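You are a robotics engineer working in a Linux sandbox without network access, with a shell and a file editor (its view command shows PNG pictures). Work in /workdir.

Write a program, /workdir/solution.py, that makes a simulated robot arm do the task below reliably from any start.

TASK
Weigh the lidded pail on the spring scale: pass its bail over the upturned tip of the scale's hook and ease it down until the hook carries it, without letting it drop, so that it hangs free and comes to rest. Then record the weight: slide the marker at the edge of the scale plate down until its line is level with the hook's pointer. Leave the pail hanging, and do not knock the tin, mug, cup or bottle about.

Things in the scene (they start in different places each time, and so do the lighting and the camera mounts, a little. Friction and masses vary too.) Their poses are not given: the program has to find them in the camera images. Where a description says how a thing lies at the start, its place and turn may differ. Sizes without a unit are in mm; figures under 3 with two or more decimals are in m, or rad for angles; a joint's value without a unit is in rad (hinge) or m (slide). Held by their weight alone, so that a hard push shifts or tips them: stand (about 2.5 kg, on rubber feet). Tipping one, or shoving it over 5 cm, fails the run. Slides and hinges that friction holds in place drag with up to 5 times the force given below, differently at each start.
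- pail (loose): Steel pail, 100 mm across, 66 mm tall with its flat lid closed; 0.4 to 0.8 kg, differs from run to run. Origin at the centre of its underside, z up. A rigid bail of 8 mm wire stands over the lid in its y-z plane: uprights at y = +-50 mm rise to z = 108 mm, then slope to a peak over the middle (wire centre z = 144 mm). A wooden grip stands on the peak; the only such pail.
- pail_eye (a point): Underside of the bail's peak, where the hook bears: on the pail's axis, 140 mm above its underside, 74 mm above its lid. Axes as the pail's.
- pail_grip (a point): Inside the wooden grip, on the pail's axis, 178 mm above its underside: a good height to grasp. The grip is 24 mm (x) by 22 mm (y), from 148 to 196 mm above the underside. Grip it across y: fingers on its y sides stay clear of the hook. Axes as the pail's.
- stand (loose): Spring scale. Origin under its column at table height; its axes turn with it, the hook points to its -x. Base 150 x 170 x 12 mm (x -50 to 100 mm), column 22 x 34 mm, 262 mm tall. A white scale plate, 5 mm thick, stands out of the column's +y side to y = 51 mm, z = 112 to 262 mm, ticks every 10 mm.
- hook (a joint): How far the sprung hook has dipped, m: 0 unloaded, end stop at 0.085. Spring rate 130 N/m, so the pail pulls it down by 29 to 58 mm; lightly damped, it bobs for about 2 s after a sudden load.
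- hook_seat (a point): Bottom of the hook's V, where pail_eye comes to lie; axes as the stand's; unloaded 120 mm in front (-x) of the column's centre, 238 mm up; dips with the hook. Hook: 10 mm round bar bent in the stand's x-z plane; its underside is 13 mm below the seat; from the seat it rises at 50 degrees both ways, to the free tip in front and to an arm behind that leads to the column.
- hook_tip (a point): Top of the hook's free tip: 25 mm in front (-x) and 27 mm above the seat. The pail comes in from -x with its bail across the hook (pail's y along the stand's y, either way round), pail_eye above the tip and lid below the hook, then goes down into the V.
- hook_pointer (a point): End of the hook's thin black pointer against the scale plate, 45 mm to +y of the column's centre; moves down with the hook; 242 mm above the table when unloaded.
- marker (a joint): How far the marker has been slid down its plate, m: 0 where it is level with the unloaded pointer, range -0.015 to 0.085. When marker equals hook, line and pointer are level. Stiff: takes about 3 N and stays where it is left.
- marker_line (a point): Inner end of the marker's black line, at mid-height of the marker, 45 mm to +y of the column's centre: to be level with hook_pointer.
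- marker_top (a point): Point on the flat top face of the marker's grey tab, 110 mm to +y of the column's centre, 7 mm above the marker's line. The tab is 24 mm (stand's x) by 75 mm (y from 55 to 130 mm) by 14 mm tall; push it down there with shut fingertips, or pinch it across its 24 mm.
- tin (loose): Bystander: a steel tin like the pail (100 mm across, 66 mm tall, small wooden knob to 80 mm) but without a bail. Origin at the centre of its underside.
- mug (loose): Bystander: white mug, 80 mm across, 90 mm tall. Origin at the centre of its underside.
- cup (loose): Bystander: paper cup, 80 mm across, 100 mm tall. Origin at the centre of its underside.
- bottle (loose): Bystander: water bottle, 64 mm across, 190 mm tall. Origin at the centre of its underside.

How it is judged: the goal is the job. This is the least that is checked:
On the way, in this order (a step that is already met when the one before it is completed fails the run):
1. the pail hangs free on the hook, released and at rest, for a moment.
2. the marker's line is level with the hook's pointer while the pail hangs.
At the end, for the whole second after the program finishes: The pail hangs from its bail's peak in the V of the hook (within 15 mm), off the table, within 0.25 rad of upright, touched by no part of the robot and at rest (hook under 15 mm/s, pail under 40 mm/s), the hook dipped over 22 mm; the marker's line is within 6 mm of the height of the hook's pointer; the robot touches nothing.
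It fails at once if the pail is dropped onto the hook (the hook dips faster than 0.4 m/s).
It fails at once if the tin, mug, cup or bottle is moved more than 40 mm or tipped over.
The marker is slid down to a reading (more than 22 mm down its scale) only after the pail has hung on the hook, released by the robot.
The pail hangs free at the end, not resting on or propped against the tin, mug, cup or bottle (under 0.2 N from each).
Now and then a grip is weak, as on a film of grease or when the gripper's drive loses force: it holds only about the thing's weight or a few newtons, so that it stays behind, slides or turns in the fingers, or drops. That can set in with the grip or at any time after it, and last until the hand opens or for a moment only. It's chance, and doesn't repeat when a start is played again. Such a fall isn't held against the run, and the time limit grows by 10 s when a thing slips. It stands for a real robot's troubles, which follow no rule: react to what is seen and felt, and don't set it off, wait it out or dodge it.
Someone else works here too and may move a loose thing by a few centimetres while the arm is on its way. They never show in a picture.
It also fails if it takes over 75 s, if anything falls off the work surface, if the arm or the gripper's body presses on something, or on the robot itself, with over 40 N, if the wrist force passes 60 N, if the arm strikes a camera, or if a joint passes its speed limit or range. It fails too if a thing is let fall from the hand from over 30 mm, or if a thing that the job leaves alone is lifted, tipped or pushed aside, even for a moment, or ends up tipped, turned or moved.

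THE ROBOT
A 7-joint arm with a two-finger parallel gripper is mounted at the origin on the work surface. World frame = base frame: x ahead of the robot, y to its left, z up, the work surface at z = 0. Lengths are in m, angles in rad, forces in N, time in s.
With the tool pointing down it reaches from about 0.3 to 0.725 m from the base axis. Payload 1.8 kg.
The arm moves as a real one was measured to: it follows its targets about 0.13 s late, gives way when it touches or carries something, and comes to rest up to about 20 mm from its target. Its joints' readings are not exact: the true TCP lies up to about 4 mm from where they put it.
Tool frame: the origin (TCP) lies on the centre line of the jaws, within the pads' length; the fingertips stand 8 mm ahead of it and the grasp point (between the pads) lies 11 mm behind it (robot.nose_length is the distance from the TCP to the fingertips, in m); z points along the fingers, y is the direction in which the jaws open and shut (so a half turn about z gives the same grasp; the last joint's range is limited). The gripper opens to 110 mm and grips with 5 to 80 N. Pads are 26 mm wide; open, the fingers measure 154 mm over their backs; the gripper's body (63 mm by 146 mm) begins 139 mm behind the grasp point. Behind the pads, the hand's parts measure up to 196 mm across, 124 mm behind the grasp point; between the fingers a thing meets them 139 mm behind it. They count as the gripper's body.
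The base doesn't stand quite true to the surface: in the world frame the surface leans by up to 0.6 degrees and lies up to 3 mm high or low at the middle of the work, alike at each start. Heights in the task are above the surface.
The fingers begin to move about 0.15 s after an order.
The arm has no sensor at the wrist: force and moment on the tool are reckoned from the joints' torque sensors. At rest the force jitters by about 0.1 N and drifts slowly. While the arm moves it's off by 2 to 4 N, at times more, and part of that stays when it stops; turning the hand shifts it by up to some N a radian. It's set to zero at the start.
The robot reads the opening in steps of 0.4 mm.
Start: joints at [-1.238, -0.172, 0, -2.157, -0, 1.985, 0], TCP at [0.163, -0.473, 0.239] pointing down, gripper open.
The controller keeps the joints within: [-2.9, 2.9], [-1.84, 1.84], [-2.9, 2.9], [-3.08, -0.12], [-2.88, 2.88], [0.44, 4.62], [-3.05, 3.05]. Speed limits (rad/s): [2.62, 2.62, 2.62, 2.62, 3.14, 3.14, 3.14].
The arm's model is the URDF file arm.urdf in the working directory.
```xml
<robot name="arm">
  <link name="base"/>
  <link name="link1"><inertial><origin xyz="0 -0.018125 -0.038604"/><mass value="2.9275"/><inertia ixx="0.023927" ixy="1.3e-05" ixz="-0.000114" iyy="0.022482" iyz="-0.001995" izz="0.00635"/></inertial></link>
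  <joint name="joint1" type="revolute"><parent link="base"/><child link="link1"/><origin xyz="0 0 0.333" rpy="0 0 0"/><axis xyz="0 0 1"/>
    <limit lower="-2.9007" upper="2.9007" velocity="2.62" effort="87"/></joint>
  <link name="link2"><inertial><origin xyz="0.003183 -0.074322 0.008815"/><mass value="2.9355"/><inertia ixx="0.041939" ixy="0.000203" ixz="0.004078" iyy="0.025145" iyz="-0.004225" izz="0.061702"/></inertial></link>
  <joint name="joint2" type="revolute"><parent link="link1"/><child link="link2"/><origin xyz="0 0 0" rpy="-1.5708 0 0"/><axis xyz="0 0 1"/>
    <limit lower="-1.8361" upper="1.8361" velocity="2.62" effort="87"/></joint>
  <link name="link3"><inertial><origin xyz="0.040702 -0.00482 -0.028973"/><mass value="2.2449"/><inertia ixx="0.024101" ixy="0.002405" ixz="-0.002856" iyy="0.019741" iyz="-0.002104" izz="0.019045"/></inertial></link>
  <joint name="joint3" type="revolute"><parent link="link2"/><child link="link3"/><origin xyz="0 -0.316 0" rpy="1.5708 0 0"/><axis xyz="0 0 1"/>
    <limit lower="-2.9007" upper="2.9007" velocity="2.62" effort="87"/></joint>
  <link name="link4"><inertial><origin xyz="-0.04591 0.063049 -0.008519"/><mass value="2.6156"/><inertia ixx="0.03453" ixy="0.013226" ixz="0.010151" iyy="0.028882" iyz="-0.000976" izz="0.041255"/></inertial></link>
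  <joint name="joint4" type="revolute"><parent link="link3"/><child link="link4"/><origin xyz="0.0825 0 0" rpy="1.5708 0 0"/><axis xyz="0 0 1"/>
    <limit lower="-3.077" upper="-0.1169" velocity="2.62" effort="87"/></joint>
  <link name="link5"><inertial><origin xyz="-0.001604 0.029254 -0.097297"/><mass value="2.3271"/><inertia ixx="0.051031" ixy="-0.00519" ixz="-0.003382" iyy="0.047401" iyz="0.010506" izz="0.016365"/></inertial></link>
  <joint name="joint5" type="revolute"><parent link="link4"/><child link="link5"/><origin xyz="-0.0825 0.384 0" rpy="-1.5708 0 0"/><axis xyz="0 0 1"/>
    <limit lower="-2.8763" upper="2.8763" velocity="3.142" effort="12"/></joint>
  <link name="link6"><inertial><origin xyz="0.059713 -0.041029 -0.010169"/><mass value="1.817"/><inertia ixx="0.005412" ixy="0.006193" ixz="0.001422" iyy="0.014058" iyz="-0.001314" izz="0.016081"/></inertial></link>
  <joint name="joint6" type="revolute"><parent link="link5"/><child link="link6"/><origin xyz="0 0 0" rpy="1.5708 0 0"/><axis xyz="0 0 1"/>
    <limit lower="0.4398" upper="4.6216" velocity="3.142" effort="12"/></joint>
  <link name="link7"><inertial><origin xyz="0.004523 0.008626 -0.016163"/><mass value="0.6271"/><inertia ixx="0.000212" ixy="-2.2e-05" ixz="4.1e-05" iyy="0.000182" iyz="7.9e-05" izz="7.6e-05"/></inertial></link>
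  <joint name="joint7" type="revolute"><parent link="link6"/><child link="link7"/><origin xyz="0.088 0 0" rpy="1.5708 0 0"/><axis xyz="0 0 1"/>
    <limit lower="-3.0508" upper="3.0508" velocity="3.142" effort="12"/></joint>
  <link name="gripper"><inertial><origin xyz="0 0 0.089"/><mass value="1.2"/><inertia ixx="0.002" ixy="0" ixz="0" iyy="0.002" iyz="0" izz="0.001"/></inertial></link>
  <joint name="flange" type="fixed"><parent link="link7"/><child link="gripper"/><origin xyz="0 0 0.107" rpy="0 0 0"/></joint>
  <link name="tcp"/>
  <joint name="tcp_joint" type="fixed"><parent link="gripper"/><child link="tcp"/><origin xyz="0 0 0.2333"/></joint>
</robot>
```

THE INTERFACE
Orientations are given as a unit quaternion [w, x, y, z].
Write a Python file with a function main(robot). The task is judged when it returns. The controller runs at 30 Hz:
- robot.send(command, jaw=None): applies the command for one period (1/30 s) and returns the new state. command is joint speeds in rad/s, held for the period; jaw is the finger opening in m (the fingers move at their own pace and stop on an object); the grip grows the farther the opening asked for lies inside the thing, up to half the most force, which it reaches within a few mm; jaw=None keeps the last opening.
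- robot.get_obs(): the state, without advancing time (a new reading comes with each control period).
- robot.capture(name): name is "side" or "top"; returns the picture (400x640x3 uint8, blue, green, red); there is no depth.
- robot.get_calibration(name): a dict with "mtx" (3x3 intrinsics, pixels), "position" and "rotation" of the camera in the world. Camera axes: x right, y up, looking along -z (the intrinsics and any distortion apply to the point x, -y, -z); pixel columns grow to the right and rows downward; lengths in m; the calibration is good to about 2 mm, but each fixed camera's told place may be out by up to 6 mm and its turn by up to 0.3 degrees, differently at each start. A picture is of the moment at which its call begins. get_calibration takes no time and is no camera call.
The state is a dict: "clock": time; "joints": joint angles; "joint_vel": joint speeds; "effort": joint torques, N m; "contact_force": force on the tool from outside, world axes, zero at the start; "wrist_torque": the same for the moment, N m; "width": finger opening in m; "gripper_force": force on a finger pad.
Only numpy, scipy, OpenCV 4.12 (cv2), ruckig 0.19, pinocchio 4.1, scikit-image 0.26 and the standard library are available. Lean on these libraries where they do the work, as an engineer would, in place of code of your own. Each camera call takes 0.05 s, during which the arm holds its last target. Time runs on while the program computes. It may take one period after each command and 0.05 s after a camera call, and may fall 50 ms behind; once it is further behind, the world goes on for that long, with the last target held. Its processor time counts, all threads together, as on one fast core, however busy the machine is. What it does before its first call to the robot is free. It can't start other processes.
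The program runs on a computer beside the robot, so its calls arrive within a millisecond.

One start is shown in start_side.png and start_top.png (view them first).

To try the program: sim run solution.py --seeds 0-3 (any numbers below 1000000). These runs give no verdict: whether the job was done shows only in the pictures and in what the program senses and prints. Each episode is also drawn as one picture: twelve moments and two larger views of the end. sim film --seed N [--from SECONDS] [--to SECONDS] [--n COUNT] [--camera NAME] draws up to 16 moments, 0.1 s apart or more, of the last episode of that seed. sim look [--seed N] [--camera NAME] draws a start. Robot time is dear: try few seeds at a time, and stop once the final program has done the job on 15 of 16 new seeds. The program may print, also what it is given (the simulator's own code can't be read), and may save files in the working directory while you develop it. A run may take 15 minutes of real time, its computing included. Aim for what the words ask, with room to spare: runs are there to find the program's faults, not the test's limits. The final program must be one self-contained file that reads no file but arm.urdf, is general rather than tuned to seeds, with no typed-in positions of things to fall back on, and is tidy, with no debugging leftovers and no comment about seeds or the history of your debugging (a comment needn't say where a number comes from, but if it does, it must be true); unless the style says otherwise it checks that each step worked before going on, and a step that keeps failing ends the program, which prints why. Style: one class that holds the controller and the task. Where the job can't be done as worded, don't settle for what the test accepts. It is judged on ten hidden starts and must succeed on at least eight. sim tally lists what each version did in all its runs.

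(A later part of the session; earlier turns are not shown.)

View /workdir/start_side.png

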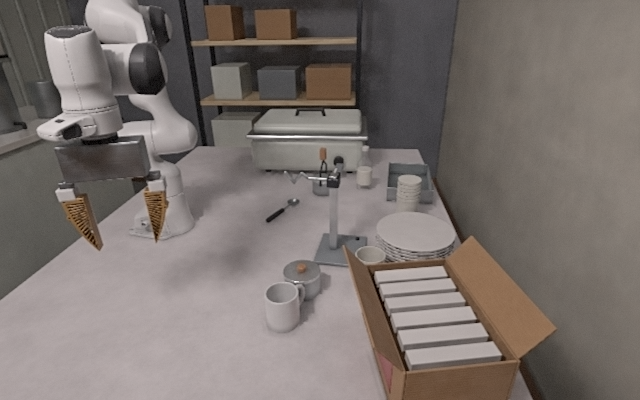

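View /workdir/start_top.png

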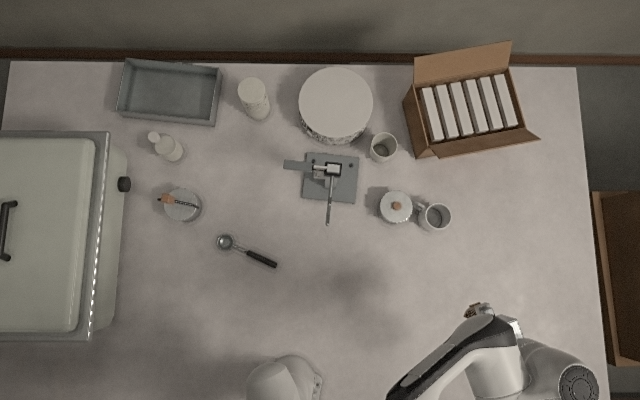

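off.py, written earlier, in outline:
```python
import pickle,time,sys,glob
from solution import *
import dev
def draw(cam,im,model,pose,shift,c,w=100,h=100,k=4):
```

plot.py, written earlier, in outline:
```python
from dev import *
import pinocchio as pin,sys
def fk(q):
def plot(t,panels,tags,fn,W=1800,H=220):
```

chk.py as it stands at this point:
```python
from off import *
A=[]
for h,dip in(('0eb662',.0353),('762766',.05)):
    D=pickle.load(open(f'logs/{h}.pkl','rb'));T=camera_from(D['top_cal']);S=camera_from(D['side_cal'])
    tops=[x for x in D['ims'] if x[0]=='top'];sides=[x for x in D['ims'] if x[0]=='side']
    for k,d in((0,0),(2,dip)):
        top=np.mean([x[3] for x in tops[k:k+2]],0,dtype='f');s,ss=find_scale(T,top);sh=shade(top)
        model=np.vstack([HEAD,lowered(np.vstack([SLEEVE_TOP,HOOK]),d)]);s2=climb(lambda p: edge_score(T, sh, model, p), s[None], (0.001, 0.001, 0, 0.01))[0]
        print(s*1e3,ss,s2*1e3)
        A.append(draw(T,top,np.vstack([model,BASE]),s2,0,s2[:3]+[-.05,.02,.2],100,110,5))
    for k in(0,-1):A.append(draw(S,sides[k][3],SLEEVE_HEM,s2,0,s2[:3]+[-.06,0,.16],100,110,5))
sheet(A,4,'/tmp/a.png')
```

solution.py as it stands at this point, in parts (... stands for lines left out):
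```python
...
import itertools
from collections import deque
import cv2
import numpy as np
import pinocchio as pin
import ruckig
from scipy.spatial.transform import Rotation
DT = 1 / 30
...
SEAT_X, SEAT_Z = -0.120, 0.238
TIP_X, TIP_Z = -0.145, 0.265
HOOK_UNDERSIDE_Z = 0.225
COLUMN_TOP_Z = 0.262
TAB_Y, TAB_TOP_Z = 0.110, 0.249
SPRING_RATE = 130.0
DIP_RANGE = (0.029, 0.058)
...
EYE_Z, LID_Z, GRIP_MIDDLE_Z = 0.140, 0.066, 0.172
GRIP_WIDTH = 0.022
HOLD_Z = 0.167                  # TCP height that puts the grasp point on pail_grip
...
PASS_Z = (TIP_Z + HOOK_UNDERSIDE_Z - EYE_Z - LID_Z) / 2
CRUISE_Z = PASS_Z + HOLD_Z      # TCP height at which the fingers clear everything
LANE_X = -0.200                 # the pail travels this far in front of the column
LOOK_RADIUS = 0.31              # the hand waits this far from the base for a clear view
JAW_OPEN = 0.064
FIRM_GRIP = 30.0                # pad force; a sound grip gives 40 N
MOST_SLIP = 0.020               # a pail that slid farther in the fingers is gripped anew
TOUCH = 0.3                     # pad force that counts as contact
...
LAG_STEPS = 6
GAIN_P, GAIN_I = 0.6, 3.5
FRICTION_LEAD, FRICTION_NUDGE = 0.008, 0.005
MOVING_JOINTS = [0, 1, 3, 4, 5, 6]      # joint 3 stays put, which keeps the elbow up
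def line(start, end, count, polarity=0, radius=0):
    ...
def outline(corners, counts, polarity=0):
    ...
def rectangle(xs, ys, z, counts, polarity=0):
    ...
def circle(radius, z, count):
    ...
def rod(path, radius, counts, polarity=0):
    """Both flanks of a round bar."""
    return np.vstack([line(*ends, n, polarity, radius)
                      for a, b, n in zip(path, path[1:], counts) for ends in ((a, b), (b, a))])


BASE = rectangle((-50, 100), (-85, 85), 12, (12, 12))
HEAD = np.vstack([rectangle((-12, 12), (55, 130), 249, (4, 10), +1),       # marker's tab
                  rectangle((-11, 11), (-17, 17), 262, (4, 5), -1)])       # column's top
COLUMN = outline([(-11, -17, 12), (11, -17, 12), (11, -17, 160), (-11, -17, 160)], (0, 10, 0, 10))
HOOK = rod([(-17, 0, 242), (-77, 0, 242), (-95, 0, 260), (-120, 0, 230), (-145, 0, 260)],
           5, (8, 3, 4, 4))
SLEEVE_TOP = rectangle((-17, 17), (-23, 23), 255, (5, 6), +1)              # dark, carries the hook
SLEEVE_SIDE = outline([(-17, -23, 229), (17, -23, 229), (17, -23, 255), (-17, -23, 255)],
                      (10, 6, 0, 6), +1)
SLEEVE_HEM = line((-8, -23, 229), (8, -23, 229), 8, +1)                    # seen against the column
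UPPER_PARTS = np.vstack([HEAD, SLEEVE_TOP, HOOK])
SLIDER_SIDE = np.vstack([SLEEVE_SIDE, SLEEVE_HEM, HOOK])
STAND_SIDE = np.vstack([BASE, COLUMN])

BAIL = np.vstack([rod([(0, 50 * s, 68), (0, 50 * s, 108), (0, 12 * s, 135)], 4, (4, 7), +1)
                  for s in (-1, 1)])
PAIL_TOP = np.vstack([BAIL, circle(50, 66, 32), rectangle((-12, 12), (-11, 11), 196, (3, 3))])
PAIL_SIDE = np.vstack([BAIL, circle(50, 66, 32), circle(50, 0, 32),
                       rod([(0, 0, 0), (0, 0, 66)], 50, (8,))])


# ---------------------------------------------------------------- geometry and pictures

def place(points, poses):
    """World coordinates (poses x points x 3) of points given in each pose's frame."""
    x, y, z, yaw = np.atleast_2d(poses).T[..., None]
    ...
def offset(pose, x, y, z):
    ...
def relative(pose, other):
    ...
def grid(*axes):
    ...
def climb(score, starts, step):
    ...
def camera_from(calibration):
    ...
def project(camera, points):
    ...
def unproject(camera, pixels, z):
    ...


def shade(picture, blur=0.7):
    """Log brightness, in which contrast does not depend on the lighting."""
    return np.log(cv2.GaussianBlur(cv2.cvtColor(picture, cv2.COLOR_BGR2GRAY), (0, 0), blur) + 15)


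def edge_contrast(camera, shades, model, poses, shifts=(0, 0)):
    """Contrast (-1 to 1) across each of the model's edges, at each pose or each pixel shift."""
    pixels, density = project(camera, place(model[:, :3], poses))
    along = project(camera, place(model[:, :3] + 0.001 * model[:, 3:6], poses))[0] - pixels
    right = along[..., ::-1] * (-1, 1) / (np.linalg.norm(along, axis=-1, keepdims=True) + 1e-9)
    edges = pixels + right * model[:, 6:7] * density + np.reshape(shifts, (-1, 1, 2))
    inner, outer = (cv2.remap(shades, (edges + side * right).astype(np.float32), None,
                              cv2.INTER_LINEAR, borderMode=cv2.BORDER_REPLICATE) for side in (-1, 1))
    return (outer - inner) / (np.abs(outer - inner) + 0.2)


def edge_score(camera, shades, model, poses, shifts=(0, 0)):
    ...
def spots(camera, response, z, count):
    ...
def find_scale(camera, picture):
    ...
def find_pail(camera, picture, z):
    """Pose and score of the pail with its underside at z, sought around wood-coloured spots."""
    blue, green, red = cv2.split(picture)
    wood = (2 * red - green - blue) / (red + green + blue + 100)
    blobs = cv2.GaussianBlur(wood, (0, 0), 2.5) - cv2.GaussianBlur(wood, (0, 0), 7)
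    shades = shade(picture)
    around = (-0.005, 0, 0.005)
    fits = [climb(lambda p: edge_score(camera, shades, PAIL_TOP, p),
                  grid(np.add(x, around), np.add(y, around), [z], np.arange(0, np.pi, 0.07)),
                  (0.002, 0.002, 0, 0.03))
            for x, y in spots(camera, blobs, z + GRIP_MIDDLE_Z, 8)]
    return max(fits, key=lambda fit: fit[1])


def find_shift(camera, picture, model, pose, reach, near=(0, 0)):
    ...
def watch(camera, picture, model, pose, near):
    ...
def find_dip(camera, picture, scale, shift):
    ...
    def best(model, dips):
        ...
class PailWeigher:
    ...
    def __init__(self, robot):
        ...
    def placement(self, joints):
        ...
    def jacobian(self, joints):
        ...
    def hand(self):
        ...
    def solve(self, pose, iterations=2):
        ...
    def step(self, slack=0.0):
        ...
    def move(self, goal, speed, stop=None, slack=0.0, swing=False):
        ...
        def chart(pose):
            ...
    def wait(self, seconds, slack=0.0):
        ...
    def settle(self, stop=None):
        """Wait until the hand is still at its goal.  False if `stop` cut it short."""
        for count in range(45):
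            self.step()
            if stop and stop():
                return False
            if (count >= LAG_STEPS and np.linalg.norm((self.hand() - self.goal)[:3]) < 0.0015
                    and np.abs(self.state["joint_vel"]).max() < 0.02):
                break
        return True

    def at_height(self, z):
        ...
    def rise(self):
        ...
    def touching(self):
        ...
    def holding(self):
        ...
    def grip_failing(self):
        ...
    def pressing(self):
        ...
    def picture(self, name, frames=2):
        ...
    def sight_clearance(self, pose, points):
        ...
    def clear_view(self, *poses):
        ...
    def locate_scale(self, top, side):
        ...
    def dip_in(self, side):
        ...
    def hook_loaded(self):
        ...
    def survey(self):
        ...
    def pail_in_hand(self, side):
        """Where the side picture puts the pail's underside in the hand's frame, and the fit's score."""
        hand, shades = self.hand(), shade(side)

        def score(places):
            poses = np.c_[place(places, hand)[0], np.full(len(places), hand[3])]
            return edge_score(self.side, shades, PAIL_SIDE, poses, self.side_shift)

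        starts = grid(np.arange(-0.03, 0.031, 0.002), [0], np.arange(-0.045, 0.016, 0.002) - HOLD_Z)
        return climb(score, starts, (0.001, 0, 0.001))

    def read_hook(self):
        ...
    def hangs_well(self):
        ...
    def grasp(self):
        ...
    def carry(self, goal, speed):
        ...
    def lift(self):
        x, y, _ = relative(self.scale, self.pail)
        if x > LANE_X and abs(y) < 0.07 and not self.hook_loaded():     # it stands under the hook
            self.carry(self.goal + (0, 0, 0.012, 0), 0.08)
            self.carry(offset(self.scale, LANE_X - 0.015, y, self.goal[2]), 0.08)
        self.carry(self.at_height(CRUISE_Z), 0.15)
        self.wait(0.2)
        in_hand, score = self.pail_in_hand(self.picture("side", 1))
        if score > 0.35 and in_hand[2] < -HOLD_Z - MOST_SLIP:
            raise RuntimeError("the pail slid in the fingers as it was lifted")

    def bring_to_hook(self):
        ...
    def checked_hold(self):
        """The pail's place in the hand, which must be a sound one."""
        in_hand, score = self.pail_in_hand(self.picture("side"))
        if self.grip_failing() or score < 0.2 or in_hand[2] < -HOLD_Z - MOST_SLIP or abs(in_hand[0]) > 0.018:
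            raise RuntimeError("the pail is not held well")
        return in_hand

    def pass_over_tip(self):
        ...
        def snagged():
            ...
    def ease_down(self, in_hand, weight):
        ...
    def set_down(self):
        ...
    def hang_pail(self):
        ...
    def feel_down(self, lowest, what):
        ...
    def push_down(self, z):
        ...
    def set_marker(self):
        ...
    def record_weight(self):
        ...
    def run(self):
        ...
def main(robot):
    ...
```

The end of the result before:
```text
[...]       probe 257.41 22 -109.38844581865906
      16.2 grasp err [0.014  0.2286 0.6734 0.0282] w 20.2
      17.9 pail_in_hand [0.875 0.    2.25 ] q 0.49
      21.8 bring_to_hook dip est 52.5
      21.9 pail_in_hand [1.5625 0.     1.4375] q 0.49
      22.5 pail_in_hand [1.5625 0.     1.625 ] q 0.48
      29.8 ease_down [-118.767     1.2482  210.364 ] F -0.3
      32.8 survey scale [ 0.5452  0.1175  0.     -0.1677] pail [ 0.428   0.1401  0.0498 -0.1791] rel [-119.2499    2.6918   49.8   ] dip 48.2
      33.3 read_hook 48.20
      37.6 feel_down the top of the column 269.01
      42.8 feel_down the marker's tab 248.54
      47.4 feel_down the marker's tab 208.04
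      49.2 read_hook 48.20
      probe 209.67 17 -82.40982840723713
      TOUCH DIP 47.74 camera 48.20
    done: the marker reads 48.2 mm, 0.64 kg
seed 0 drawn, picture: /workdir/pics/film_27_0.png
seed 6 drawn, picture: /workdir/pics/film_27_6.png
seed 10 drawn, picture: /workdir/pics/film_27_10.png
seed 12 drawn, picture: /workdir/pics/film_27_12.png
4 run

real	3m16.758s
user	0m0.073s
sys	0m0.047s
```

```bash
cd /workdir; cat > chk2.py <<'E'
from off import *
import plot as pl
class Fake:
    nose_length=.008
    def __init__(s,D):s.D=D
    def get_calibration(s,n):return s.D[n+'_cal']
    def get_obs(s):return s.D['log'][0]
def setup(h):
    D=pickle.load(open(f'logs/{h}.pkl','rb'));w=PailWeigher(Fake(D))
    top=np.mean([x[3] for x in D['ims'][:2]],0,dtype='f');side=np.mean([x[3] for x in D['ims'][2:4]],0,dtype='f');w.locate_scale(top,side)
    t=np.array([l['clock'] for l in D['log']]);out=[];last=-1
    for n,c,q,im in D['ims']:
        l=D['log'][min(np.searchsorted(t,c),len(t)-1)]
        if n=='side' and l['gripper_force']>30 and c-last>1: out.append((q,im.astype('f')));last=c
    return w,side,out
if __name__=='__main__':
  A=[]
  for h in sys.argv[1:]:
    w,bg,out=setup(h)
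    for q,im in out[:2]:
        w.state=dict(joints=q);p,sc=w.pail_in_hand(im);hand=w.hand()
        z=draw(w.side,im,PAIL_SIDE[:1],offset(hand,*p),w.side_shift,hand[:3]-[0,0,.12],70,90,4)
        zs=np.arange(-.045,.016,.001);poses=np.array([offset(hand,p[0],0,-HOLD_Z+d) for d in zs])
        g=np.full((360,200,3),255,np.uint8)
        for I,c in((im,(0,0,200)),(bg,(200,0,0))):
            s=edge_score(w.side,shade(I),PAIL_SIDE,poses,w.side_shift);cv2.polylines(g,[np.c_[s*300,80-zs*5000].astype(np.int32)],False,c)
        cv2.line(g,(0,80),(200,80),(0,0,0));A.append(np.hstack([z,g]))
  sheet(A,4,'/tmp/a.png')
E
python3 chk2.py aa38ab a72435 5b3f73 b8928a 0eb662 762766
```

View /tmp/a.png

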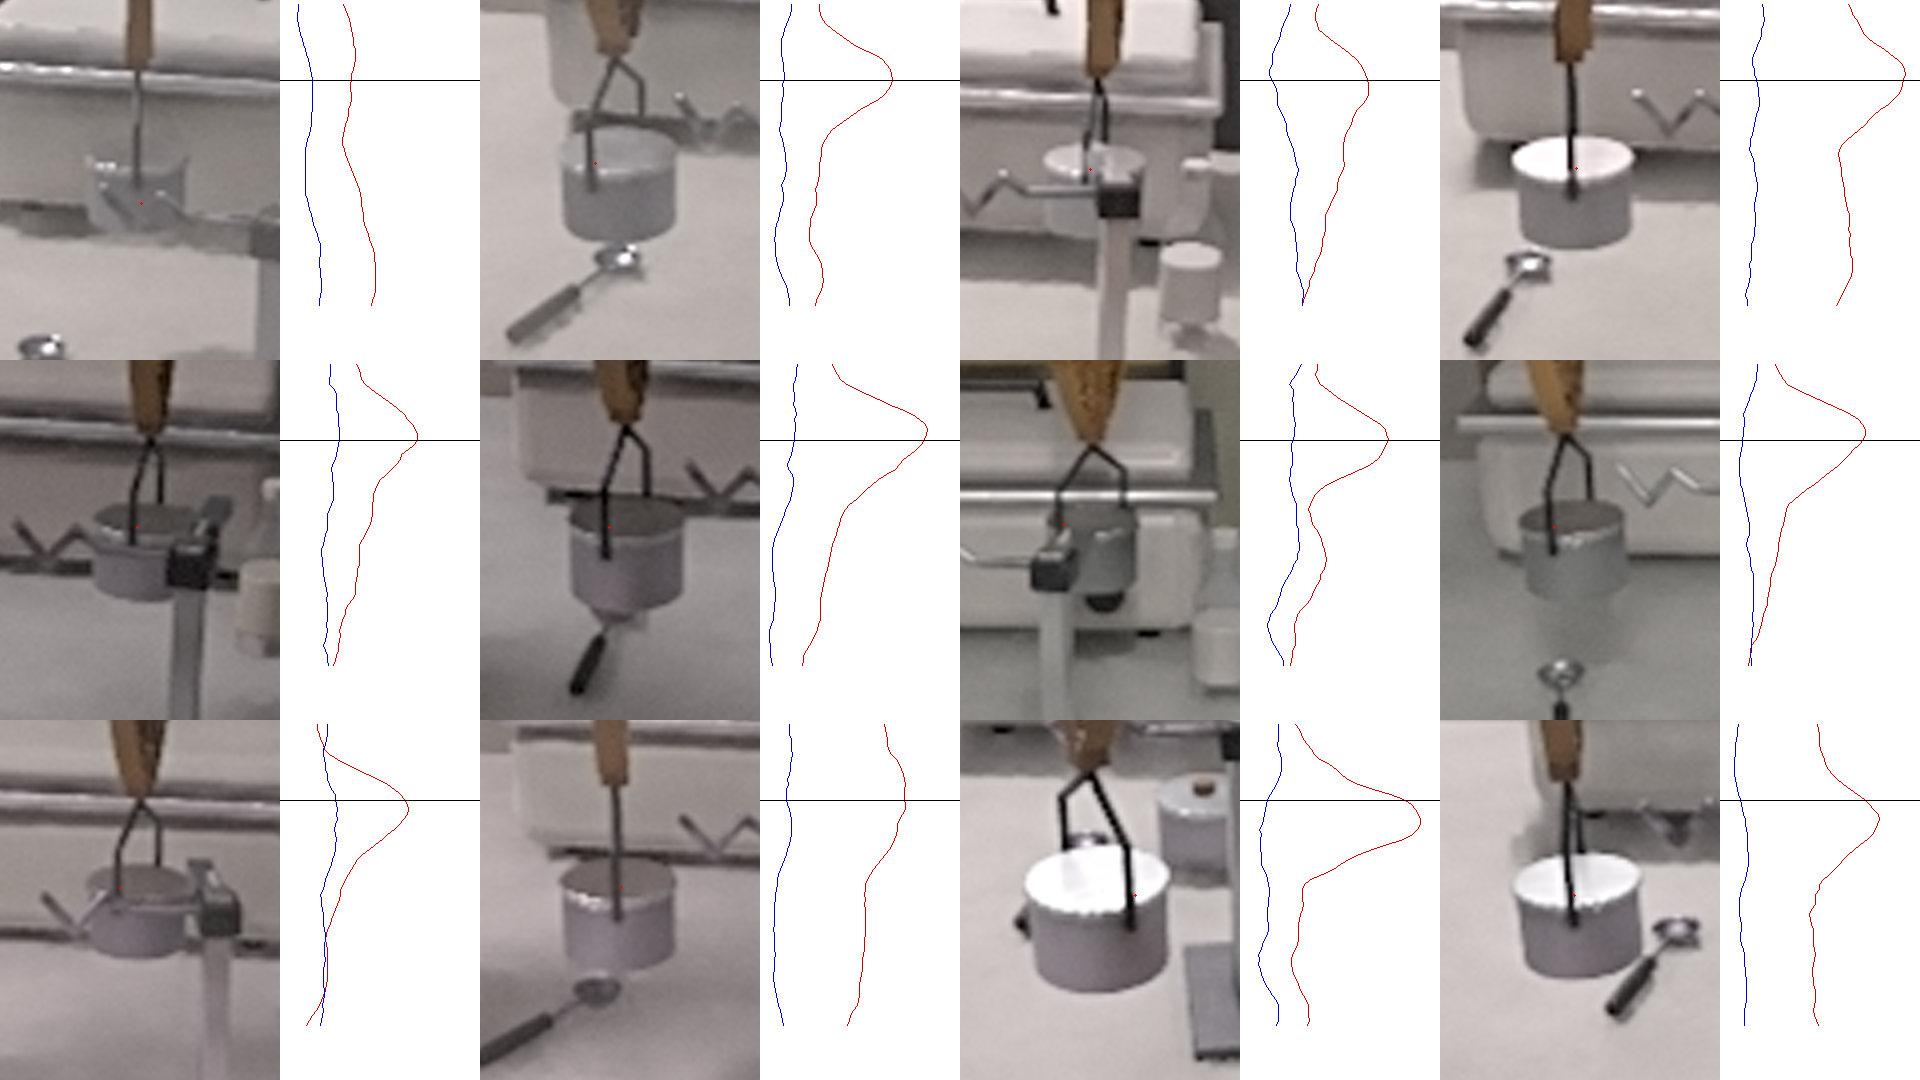

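```bash
cd /workdir; python3 - <<'E'
s=open('solution.py').read()
def rep(a,b):
    global s
    assert s.count(a)==1,a
    s=s.replace(a,b)
rep('''    blue, green, red = cv2.split(picture)
    wood = (2 * red - green - blue) / (red + green + blue + 100)
''','''    wood = woodiness(picture)
''')
rep('''def edge_contrast(''','''def woodiness(picture):
    """Near 0 on anything grey, near 0.5 on the orange of the wooden grip."""
    blue, green, red = cv2.split(cv2.GaussianBlur(picture, (0, 0), 0.7))
    return 2 * (2 * red - green - blue) / (red + green + blue + 100)


def edge_contrast(''')
rep('''                       rod([(0, 0, 0), (0, 0, 66)], 50, (8,))])
''','''                       rod([(0, 0, 0), (0, 0, 66)], 50, (8,))])
GRIP_HEM = line((-10, -11, 148), (10, -11, 148), 8, -1)                    # shows below the fingertips
''')
rep("hand, shades = self.hand(), shade(side)","hand, shades, wood = self.hand(), shade(side), woodiness(side)")
rep('''            return edge_score(self.side, shades, PAIL_SIDE, poses, self.side_shift)
''','''            return (edge_score(self.side, shades, PAIL_SIDE, poses, self.side_shift)
                    + 0.4 * edge_score(self.side, wood, GRIP_HEM, poses, self.side_shift))
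''')
open('solution.py','w').write(s)
t=open('chk2.py').read()
t=t.replace("for I,c in((im,(0,0,200)),(bg,(200,0,0))):","print(h,(p+[0,0,HOLD_Z])*1e3,sc)\n        for I,c in((0,(0,0,200)),(1,(200,0,0))):").replace("s=edge_score(w.side,shade(I),PAIL_SIDE,poses,w.side_shift);","s=edge_score(w.side,shade(im),PAIL_SIDE,poses,w.side_shift)*I+.4*edge_score(w.side,woodiness(im),GRIP_HEM,poses,w.side_shift);").replace("s*300","s*200+20")
open('chk2.py','w').write(t)
E
python3 chk2.py aa38ab a72435 5b3f73 b8928a 0eb662 762766; cp /tmp/a.png /tmp/c.png; python3 plot.py 5b3f73 6 54
```

View /tmp/c.png

View /tmp/p.png

```text
aa38ab [-3.812  0.     4.438] 0.389519201581096
aa38ab [-3.562  0.     1.938] 0.5392091186822302
a72435 [1.375 0.    0.   ] 0.5898666246493738
a72435 [0.5   0.    1.688] 0.8082486179366242
5b3f73 [-2.  0.  2.] 0.6067784087071496
5b3f73 [-0.75  0.    2.25] 0.7268722021171162
b8928a [0.875 0.    1.375] 0.6672576168251614
b8928a [1.625 0.    0.375] 0.6279645826487291
0eb662 [-4.687  0.    -0.75 ] 0.5558221736862775
0eb662 [-2.25  0.    2.75] 0.6377564535235926
762766 [-0.062  0.    -3.062] 0.7353525642215484
762766 [-0.875  0.    -2.937] 0.6648406374193128
```

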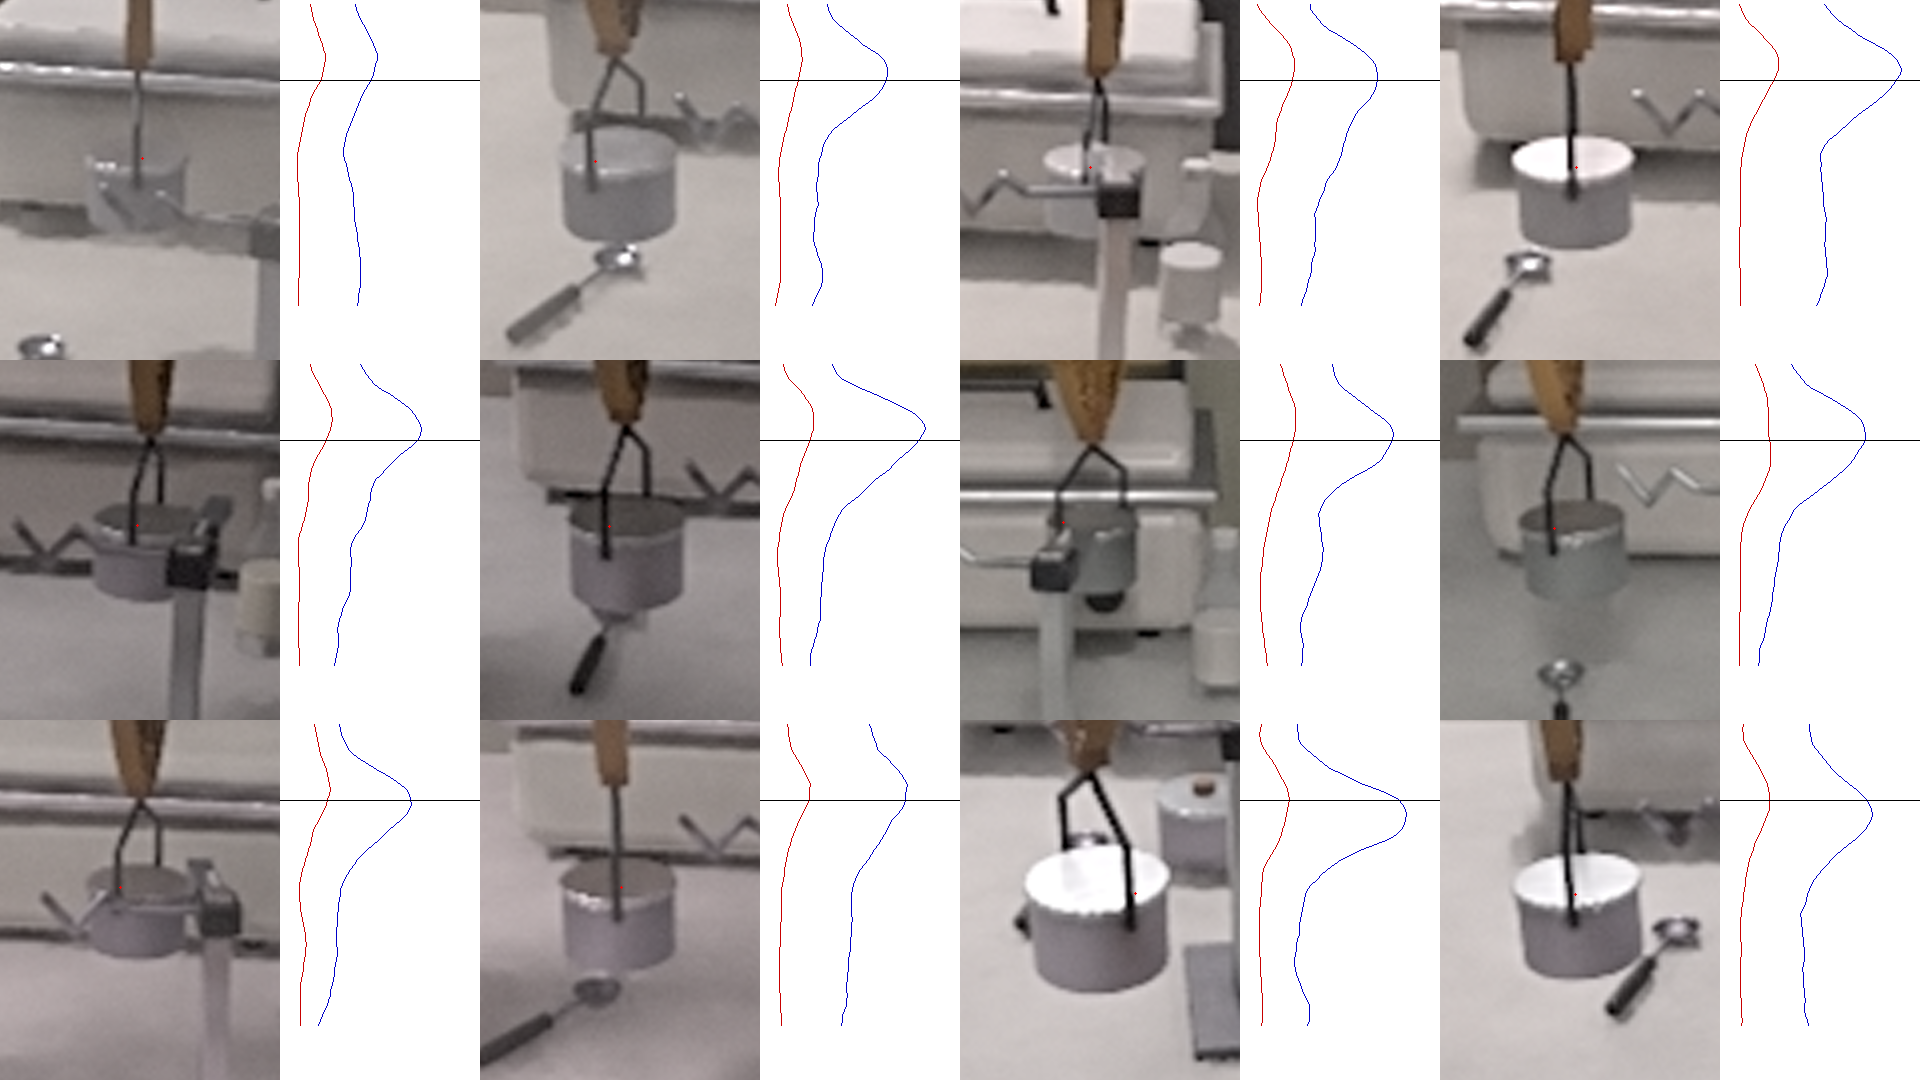

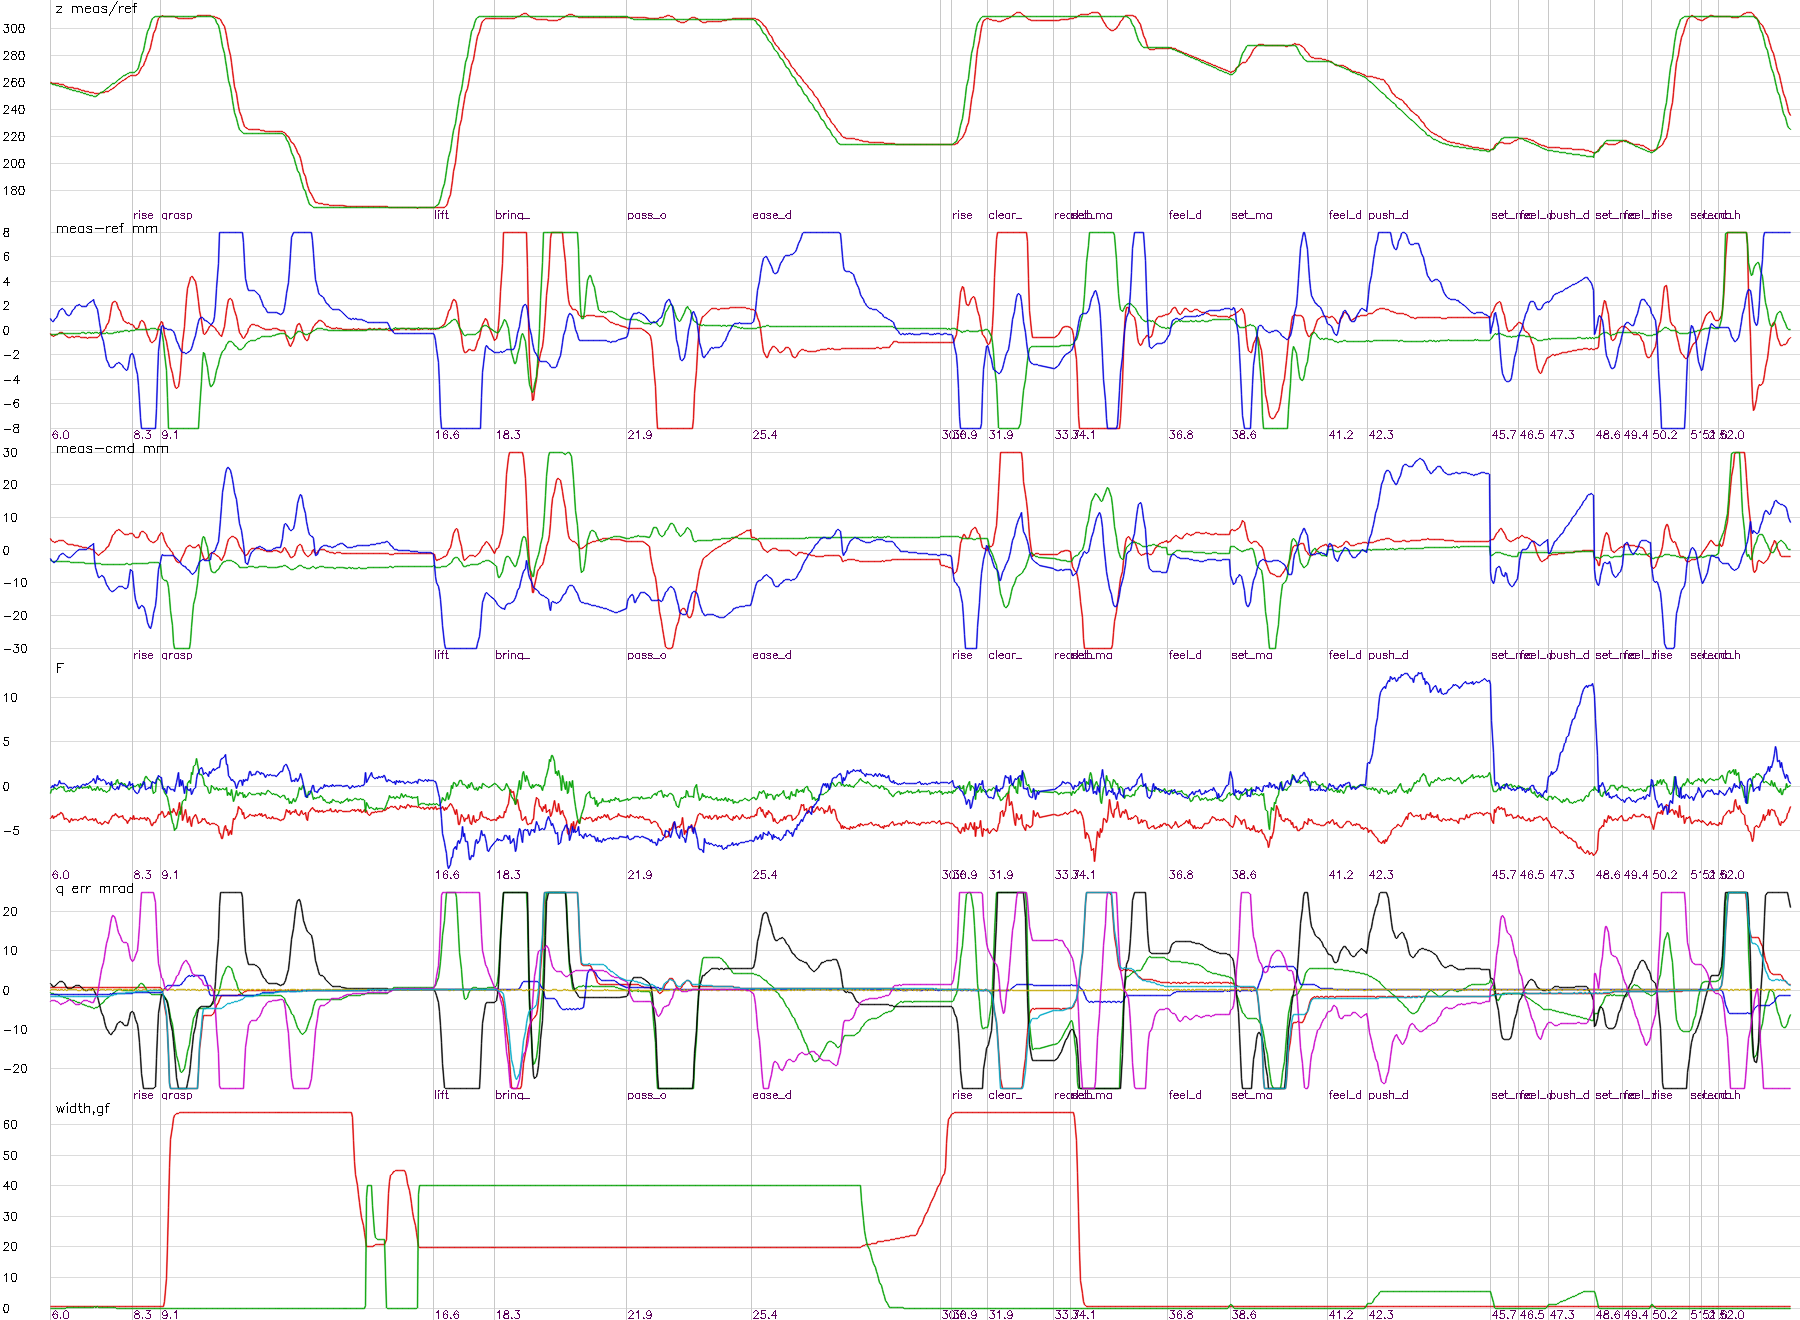

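```bash
cd /workdir; sed -i 's/GRIP_HEM = line((-10, -11, 148), (10, -11, 148), 8, -1) /GRIP_HEM = line((-10, -11, 149), (10, -11, 149), 8, -1) /; s/\[:3\]) < 0.0015/[:3]) < 0.002/; s/score > 0.35 and in_hand/score > 0.42 and in_hand/; s/score < 0.2 or in_hand/score < 0.25 or in_hand/' solution.py
cat > fA.py <<'E'

_ed=PailWeigher.ease_down;_n=[0]
def _e(self,*a):
    if not _n[0]: self.move(offset(self.goal,0,.009,0),.05);self.settle()
    _n[0]+=1;_ed(self,*a)
PailWeigher.ease_down=_e
_sv=PailWeigher.survey
def _s(self):
    _sv(self)
    if self.hook_loaded():
        for k in range(14):
            top=self.picture('top',1);sh=shade(top)
            p=climb(lambda p:edge_score(self.top,sh,PAIL_TOP,p),self.pail[None],(.002,.002,0,.03))[0]
            print('   %.2f'%self.state['clock'],relative(self.scale,p)[:2]*1e3,'%.3f'%(p[3]-self.scale[3]));self.wait(.1)
PailWeigher.survey=_s
E
inj(){ cat <<E

_st=PailWeigher.step;_c=[0]
def _step(self,slack=0.):
    if self.scale is not None and _c[0]==0 and self.holding() and ($1): _c[0]=1;print('  INJECT',self.state['clock'],relative(self.scale,self.hand()))
    if 0<_c[0]<=$3:
        _c[0]+=1;j=self.jaw;self.jaw=$2;_st(self,slack);self.jaw=j;$4
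    else: _st(self,slack)
PailWeigher.step=_step
E
}
inj "_stack[-1]=='bring_' and abs(relative(self.scale,self.hand())[1])<.15" .026 12 "self.state=dict(self.state,gripper_force=40 if _c[0]<5 else self.state['gripper_force'])" > fB.py
inj "_stack[-1]=='pass_o' and relative(self.scale,self.hand())[0]>-.185" .026 12 "pass" > fC.py
inj "_stack[-1]=='bring_'" .0222 4 "self.state=dict(self.state,gripper_force=40)" > fD.py
for x in A:1 B:8 C:3 D:9; do f=${x%:*}; cat solution.py trace.py f$f.py rec.py > dev$f.py; sim run dev$f.py --seeds ${x#*:} > /tmp/o$f 2>&1 & done; wait; cat /tmp/o[A-D]
```

```text
seed 1: ran (44.34 s, 0.42 s of it while the program computed)
  peaks (forces smoothed over 0.04 s; joint_speed as a share of its limit): {'wrist_N': 12.53, 'joint_speed': 0.52}
  printed:
    ID 7b3626
      0.2 survey scale [0.5833 0.1402 0.     0.2189] pail [0.393  0.2712 0.     0.1725] rel [-157.2566  169.2058    0.    ] dip 0.0
      8.4 grasp err [-0.2229  0.5203  0.607   0.0044] w 20.2
      10.1 pail_in_hand [-1.25  0.    4.  ] q 0.53
      12.9 bring_to_hook dip est 47.6
      13.1 pail_in_hand [-1.5625  0.      5.3125] q 0.62
      14.0 pail_in_hand [-2.     0.     4.125] q 0.63
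      22.3 ease_down [-119.483     7.5064  213.0673] F 1.1
      25.2 survey scale [0.5833 0.1402 0.     0.2189] pail [0.468  0.1186 0.0533 0.2231] rel [-117.1892    3.97     53.3   ] dip 44.7
       25.33 [-117.1892    3.97  ] 0.004
       25.48 [-117.3112    3.9971] 0.002
       25.63 [-117.1892    3.97  ] 0.004
       25.78 [-117.1892    3.97  ] 0.004
       25.93 [-117.2026    4.4852] 0.008
       26.08 [-117.2026    4.4852] 0.008
       26.23 [-117.0806    4.458 ] 0.008
       26.38 [-117.3246    4.5123] 0.008
       26.53 [-117.3246    4.5123] 0.008
       26.68 [-117.3246    4.5123] 0.008
       26.83 [-117.3246    4.5123] 0.008
       26.98 [-117.0806    4.458 ] 0.008
       27.13 [-117.3112    3.9971] 0.002
       27.28 [-117.1892    3.97  ] 0.004
      27.9 read_hook 44.88
      31.9 feel_down the top of the column 269.23
      36.7 feel_down the marker's tab 253.80
      41.2 feel_down the marker's tab 212.24
      43.0 read_hook 44.76
    done: the marker reads 44.8 mm, 0.59 kg
seed 1 drawn, picture: /workdir/pics/film_29_1.png
1 run
seed 8: ran (57.86 s, 0.44 s of it while the program computed)
  peaks (forces smoothed over 0.04 s; joint_speed as a share of its limit): {'wrist_N': 8.45, 'joint_speed': 0.54}; upsets: ['pail was moved 16 mm at 5.4 s']
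  printed:
    ID 69b41f
      0.2 survey scale [0.6288 0.1065 0.     0.1345] pail [ 0.4776 -0.3799  0.     -0.4228] rel [-215.0489 -461.7189    0.    ] dip 0.0
    the pail has been moved: trying again
      9.8 survey scale [0.6288 0.1065 0.     0.1345] pail [ 0.4868 -0.3666  0.     -0.4266] rel [-204.125  -449.8197    0.    ] dip 0.0
      15.6 grasp err [0.0479 0.131  1.4064 0.0708] w 19.8
      17.3 pail_in_hand [-2.75  0.   -6.25] q 0.62
      INJECT 18.9917 [-0.2035 -0.1426  0.3082]
    the grip failed while carrying the pail: trying again
      21.3 survey scale [0.6288 0.1065 0.     0.1345] pail [ 0.4241  0.1143  0.     -0.0278] rel [-201.8134   35.2375    0.    ] dip 0.0
      26.6 grasp err [ 0.2962  0.1265  0.8909 -0.0027] w 19.8
      28.2 pail_in_hand [-2.3125  0.     -0.1875] q 0.59
      29.6 bring_to_hook dip est 43.3
      29.8 pail_in_hand [-2.    0.   -0.75] q 0.61
      30.3 pail_in_hand [-2.      0.     -0.6875] q 0.60
      38.0 ease_down [-120.0563   -0.2955  222.3109] F 0.8
      41.0 survey scale [0.6288 0.1065 0.     0.1345] pail [0.5109 0.0887 0.0568 0.0963] rel [-119.221    -1.8314   56.8   ] dip 41.2
      41.6 read_hook 41.20
      46.2 feel_down the top of the column 269.13
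      49.6 feel_down the marker's tab 266.63
      54.7 feel_down the marker's tab 215.40
      56.5 read_hook 41.20
    done: the marker reads 41.2 mm, 0.55 kg
seed 8 drawn, picture: /workdir/pics/film_30_8.png
1 run
seed 3: ran (63.03 s, 0.69 s of it while the program computed)
  peaks (forces smoothed over 0.04 s; joint_speed as a share of its limit): {'wrist_N': 5.97, 'joint_speed': 0.56}; upsets: ['pail was moved 25 mm at 4.7 s']
  printed:
    ID 7fe6f3
      0.2 survey scale [ 0.594  -0.0417  0.     -0.1613] pail [ 0.5694 -0.2605  0.      0.73  ] rel [  10.8273 -219.9658    0.    ] dip 0.0
    the pail has been moved: trying again
      9.4 survey scale [ 0.594  -0.0417  0.     -0.1613] pail [ 0.5569 -0.2398  0.      0.7244] rel [  -4.8142 -201.5523    0.    ] dip 0.0
      15.5 grasp err [-0.0918  0.4748  0.7276  0.1707] w 20.2
      17.2 pail_in_hand [ 5.125  0.    -3.5  ] q 0.63
    the scale has been moved: finding it again
      21.4 bring_to_hook dip est 32.4
      21.5 pail_in_hand [ 5.75   0.    -3.375] q 0.68
      22.3 pail_in_hand [ 5.9375  0.     -1.1875] q 0.68
      INJECT 22.9 [-0.1848  0.0006  0.3161]
    the pail slipped or snagged on its way over the tip: trying again
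      25.6 survey scale [ 0.594  -0.0417  0.     -0.1613] pail [ 0.4858 -0.0259  0.     -0.1091] rel [-109.332    -1.7686    0.    ] dip 0.0
      31.3 grasp err [ 0.2734 -0.0444  0.8042  0.1319] w 19.8
      35.0 pail_in_hand [0.375  0.     0.6875] q 0.67
      35.9 bring_to_hook dip est 33.7
      36.0 pail_in_hand [-0.4375  0.      0.875 ] q 0.67
      36.6 pail_in_hand [-0.4375  0.      0.875 ] q 0.67
      43.4 ease_down [-117.6501    0.8436  229.7307] F -0.2
      46.3 survey scale [ 0.594  -0.0417  0.     -0.1613] pail [ 0.4777 -0.0198  0.0665 -0.1616] rel [-118.3561    2.9071   66.5   ] dip 31.5
      46.8 read_hook 31.50
      51.0 feel_down the top of the column 267.73
      55.8 feel_down the marker's tab 252.75
      59.9 feel_down the marker's tab 223.11
      61.7 read_hook 31.50
    done: the marker reads 31.5 mm, 0.42 kg
seed 3 drawn, picture: /workdir/pics/film_28_3.png
1 run
seed 9: ran (64.46 s, 0.54 s of it while the program computed)
  peaks (forces smoothed over 0.04 s; joint_speed as a share of its limit): {'wrist_N': 13.02, 'joint_speed': 0.61}; upsets: ['pail was moved 22 mm at 6.1 s']
  printed:
    ID 4b44ea
      0.2 survey scale [0.5807 0.0855 0.     0.1414] pail [ 0.5805 -0.3072  0.      0.2894] rel [ -55.5759 -388.7144    0.    ] dip 0.0
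    the pail has been moved: trying again
      10.7 survey scale [0.5807 0.0855 0.     0.1414] pail [ 0.5619 -0.3187  0.      0.2838] rel [ -75.6375 -397.4798    0.    ] dip 0.0
      16.5 grasp err [ 0.0731 -0.2755  1.4753 -0.2162] w 19.8
      18.1 pail_in_hand [ 0.1875  0.     -4.5625] q 0.59
      INJECT 18.2 [-0.0759 -0.3975  0.3061]
    the grip failed while carrying the pail: trying again
      24.2 survey scale [0.5807 0.0855 0.     0.1414] pail [ 0.562  -0.3188  0.      0.3006] rel [ -75.5314 -397.6212    0.    ] dip 0.0
      30.1 grasp err [ 0.0142 -0.1339  1.2218 -0.0674] w 19.8
      31.8 pail_in_hand [ 0.25   0.    -4.375] q 0.57
      35.9 bring_to_hook dip est 57.9
      36.0 pail_in_hand [ 0.125  0.    -3.875] q 0.61
      36.6 pail_in_hand [-0.125   0.     -3.9375] q 0.62
      43.8 ease_down [-116.4985    0.3684  210.9092] F -0.9
      46.7 survey scale [0.5807 0.0855 0.     0.1414] pail [0.4634 0.0735 0.0468 0.1194] rel [-117.8103    4.6815   46.8   ] dip 51.2
      47.3 read_hook 47.68
      51.3 feel_down the top of the column 268.66
      56.5 feel_down the marker's tab 248.74
      61.0 feel_down the marker's tab 208.70
      63.1 read_hook 47.60
    done: the marker reads 47.6 mm, 0.63 kg
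seed 9 drawn, picture: /workdir/pics/film_31_9.png
1 run
```

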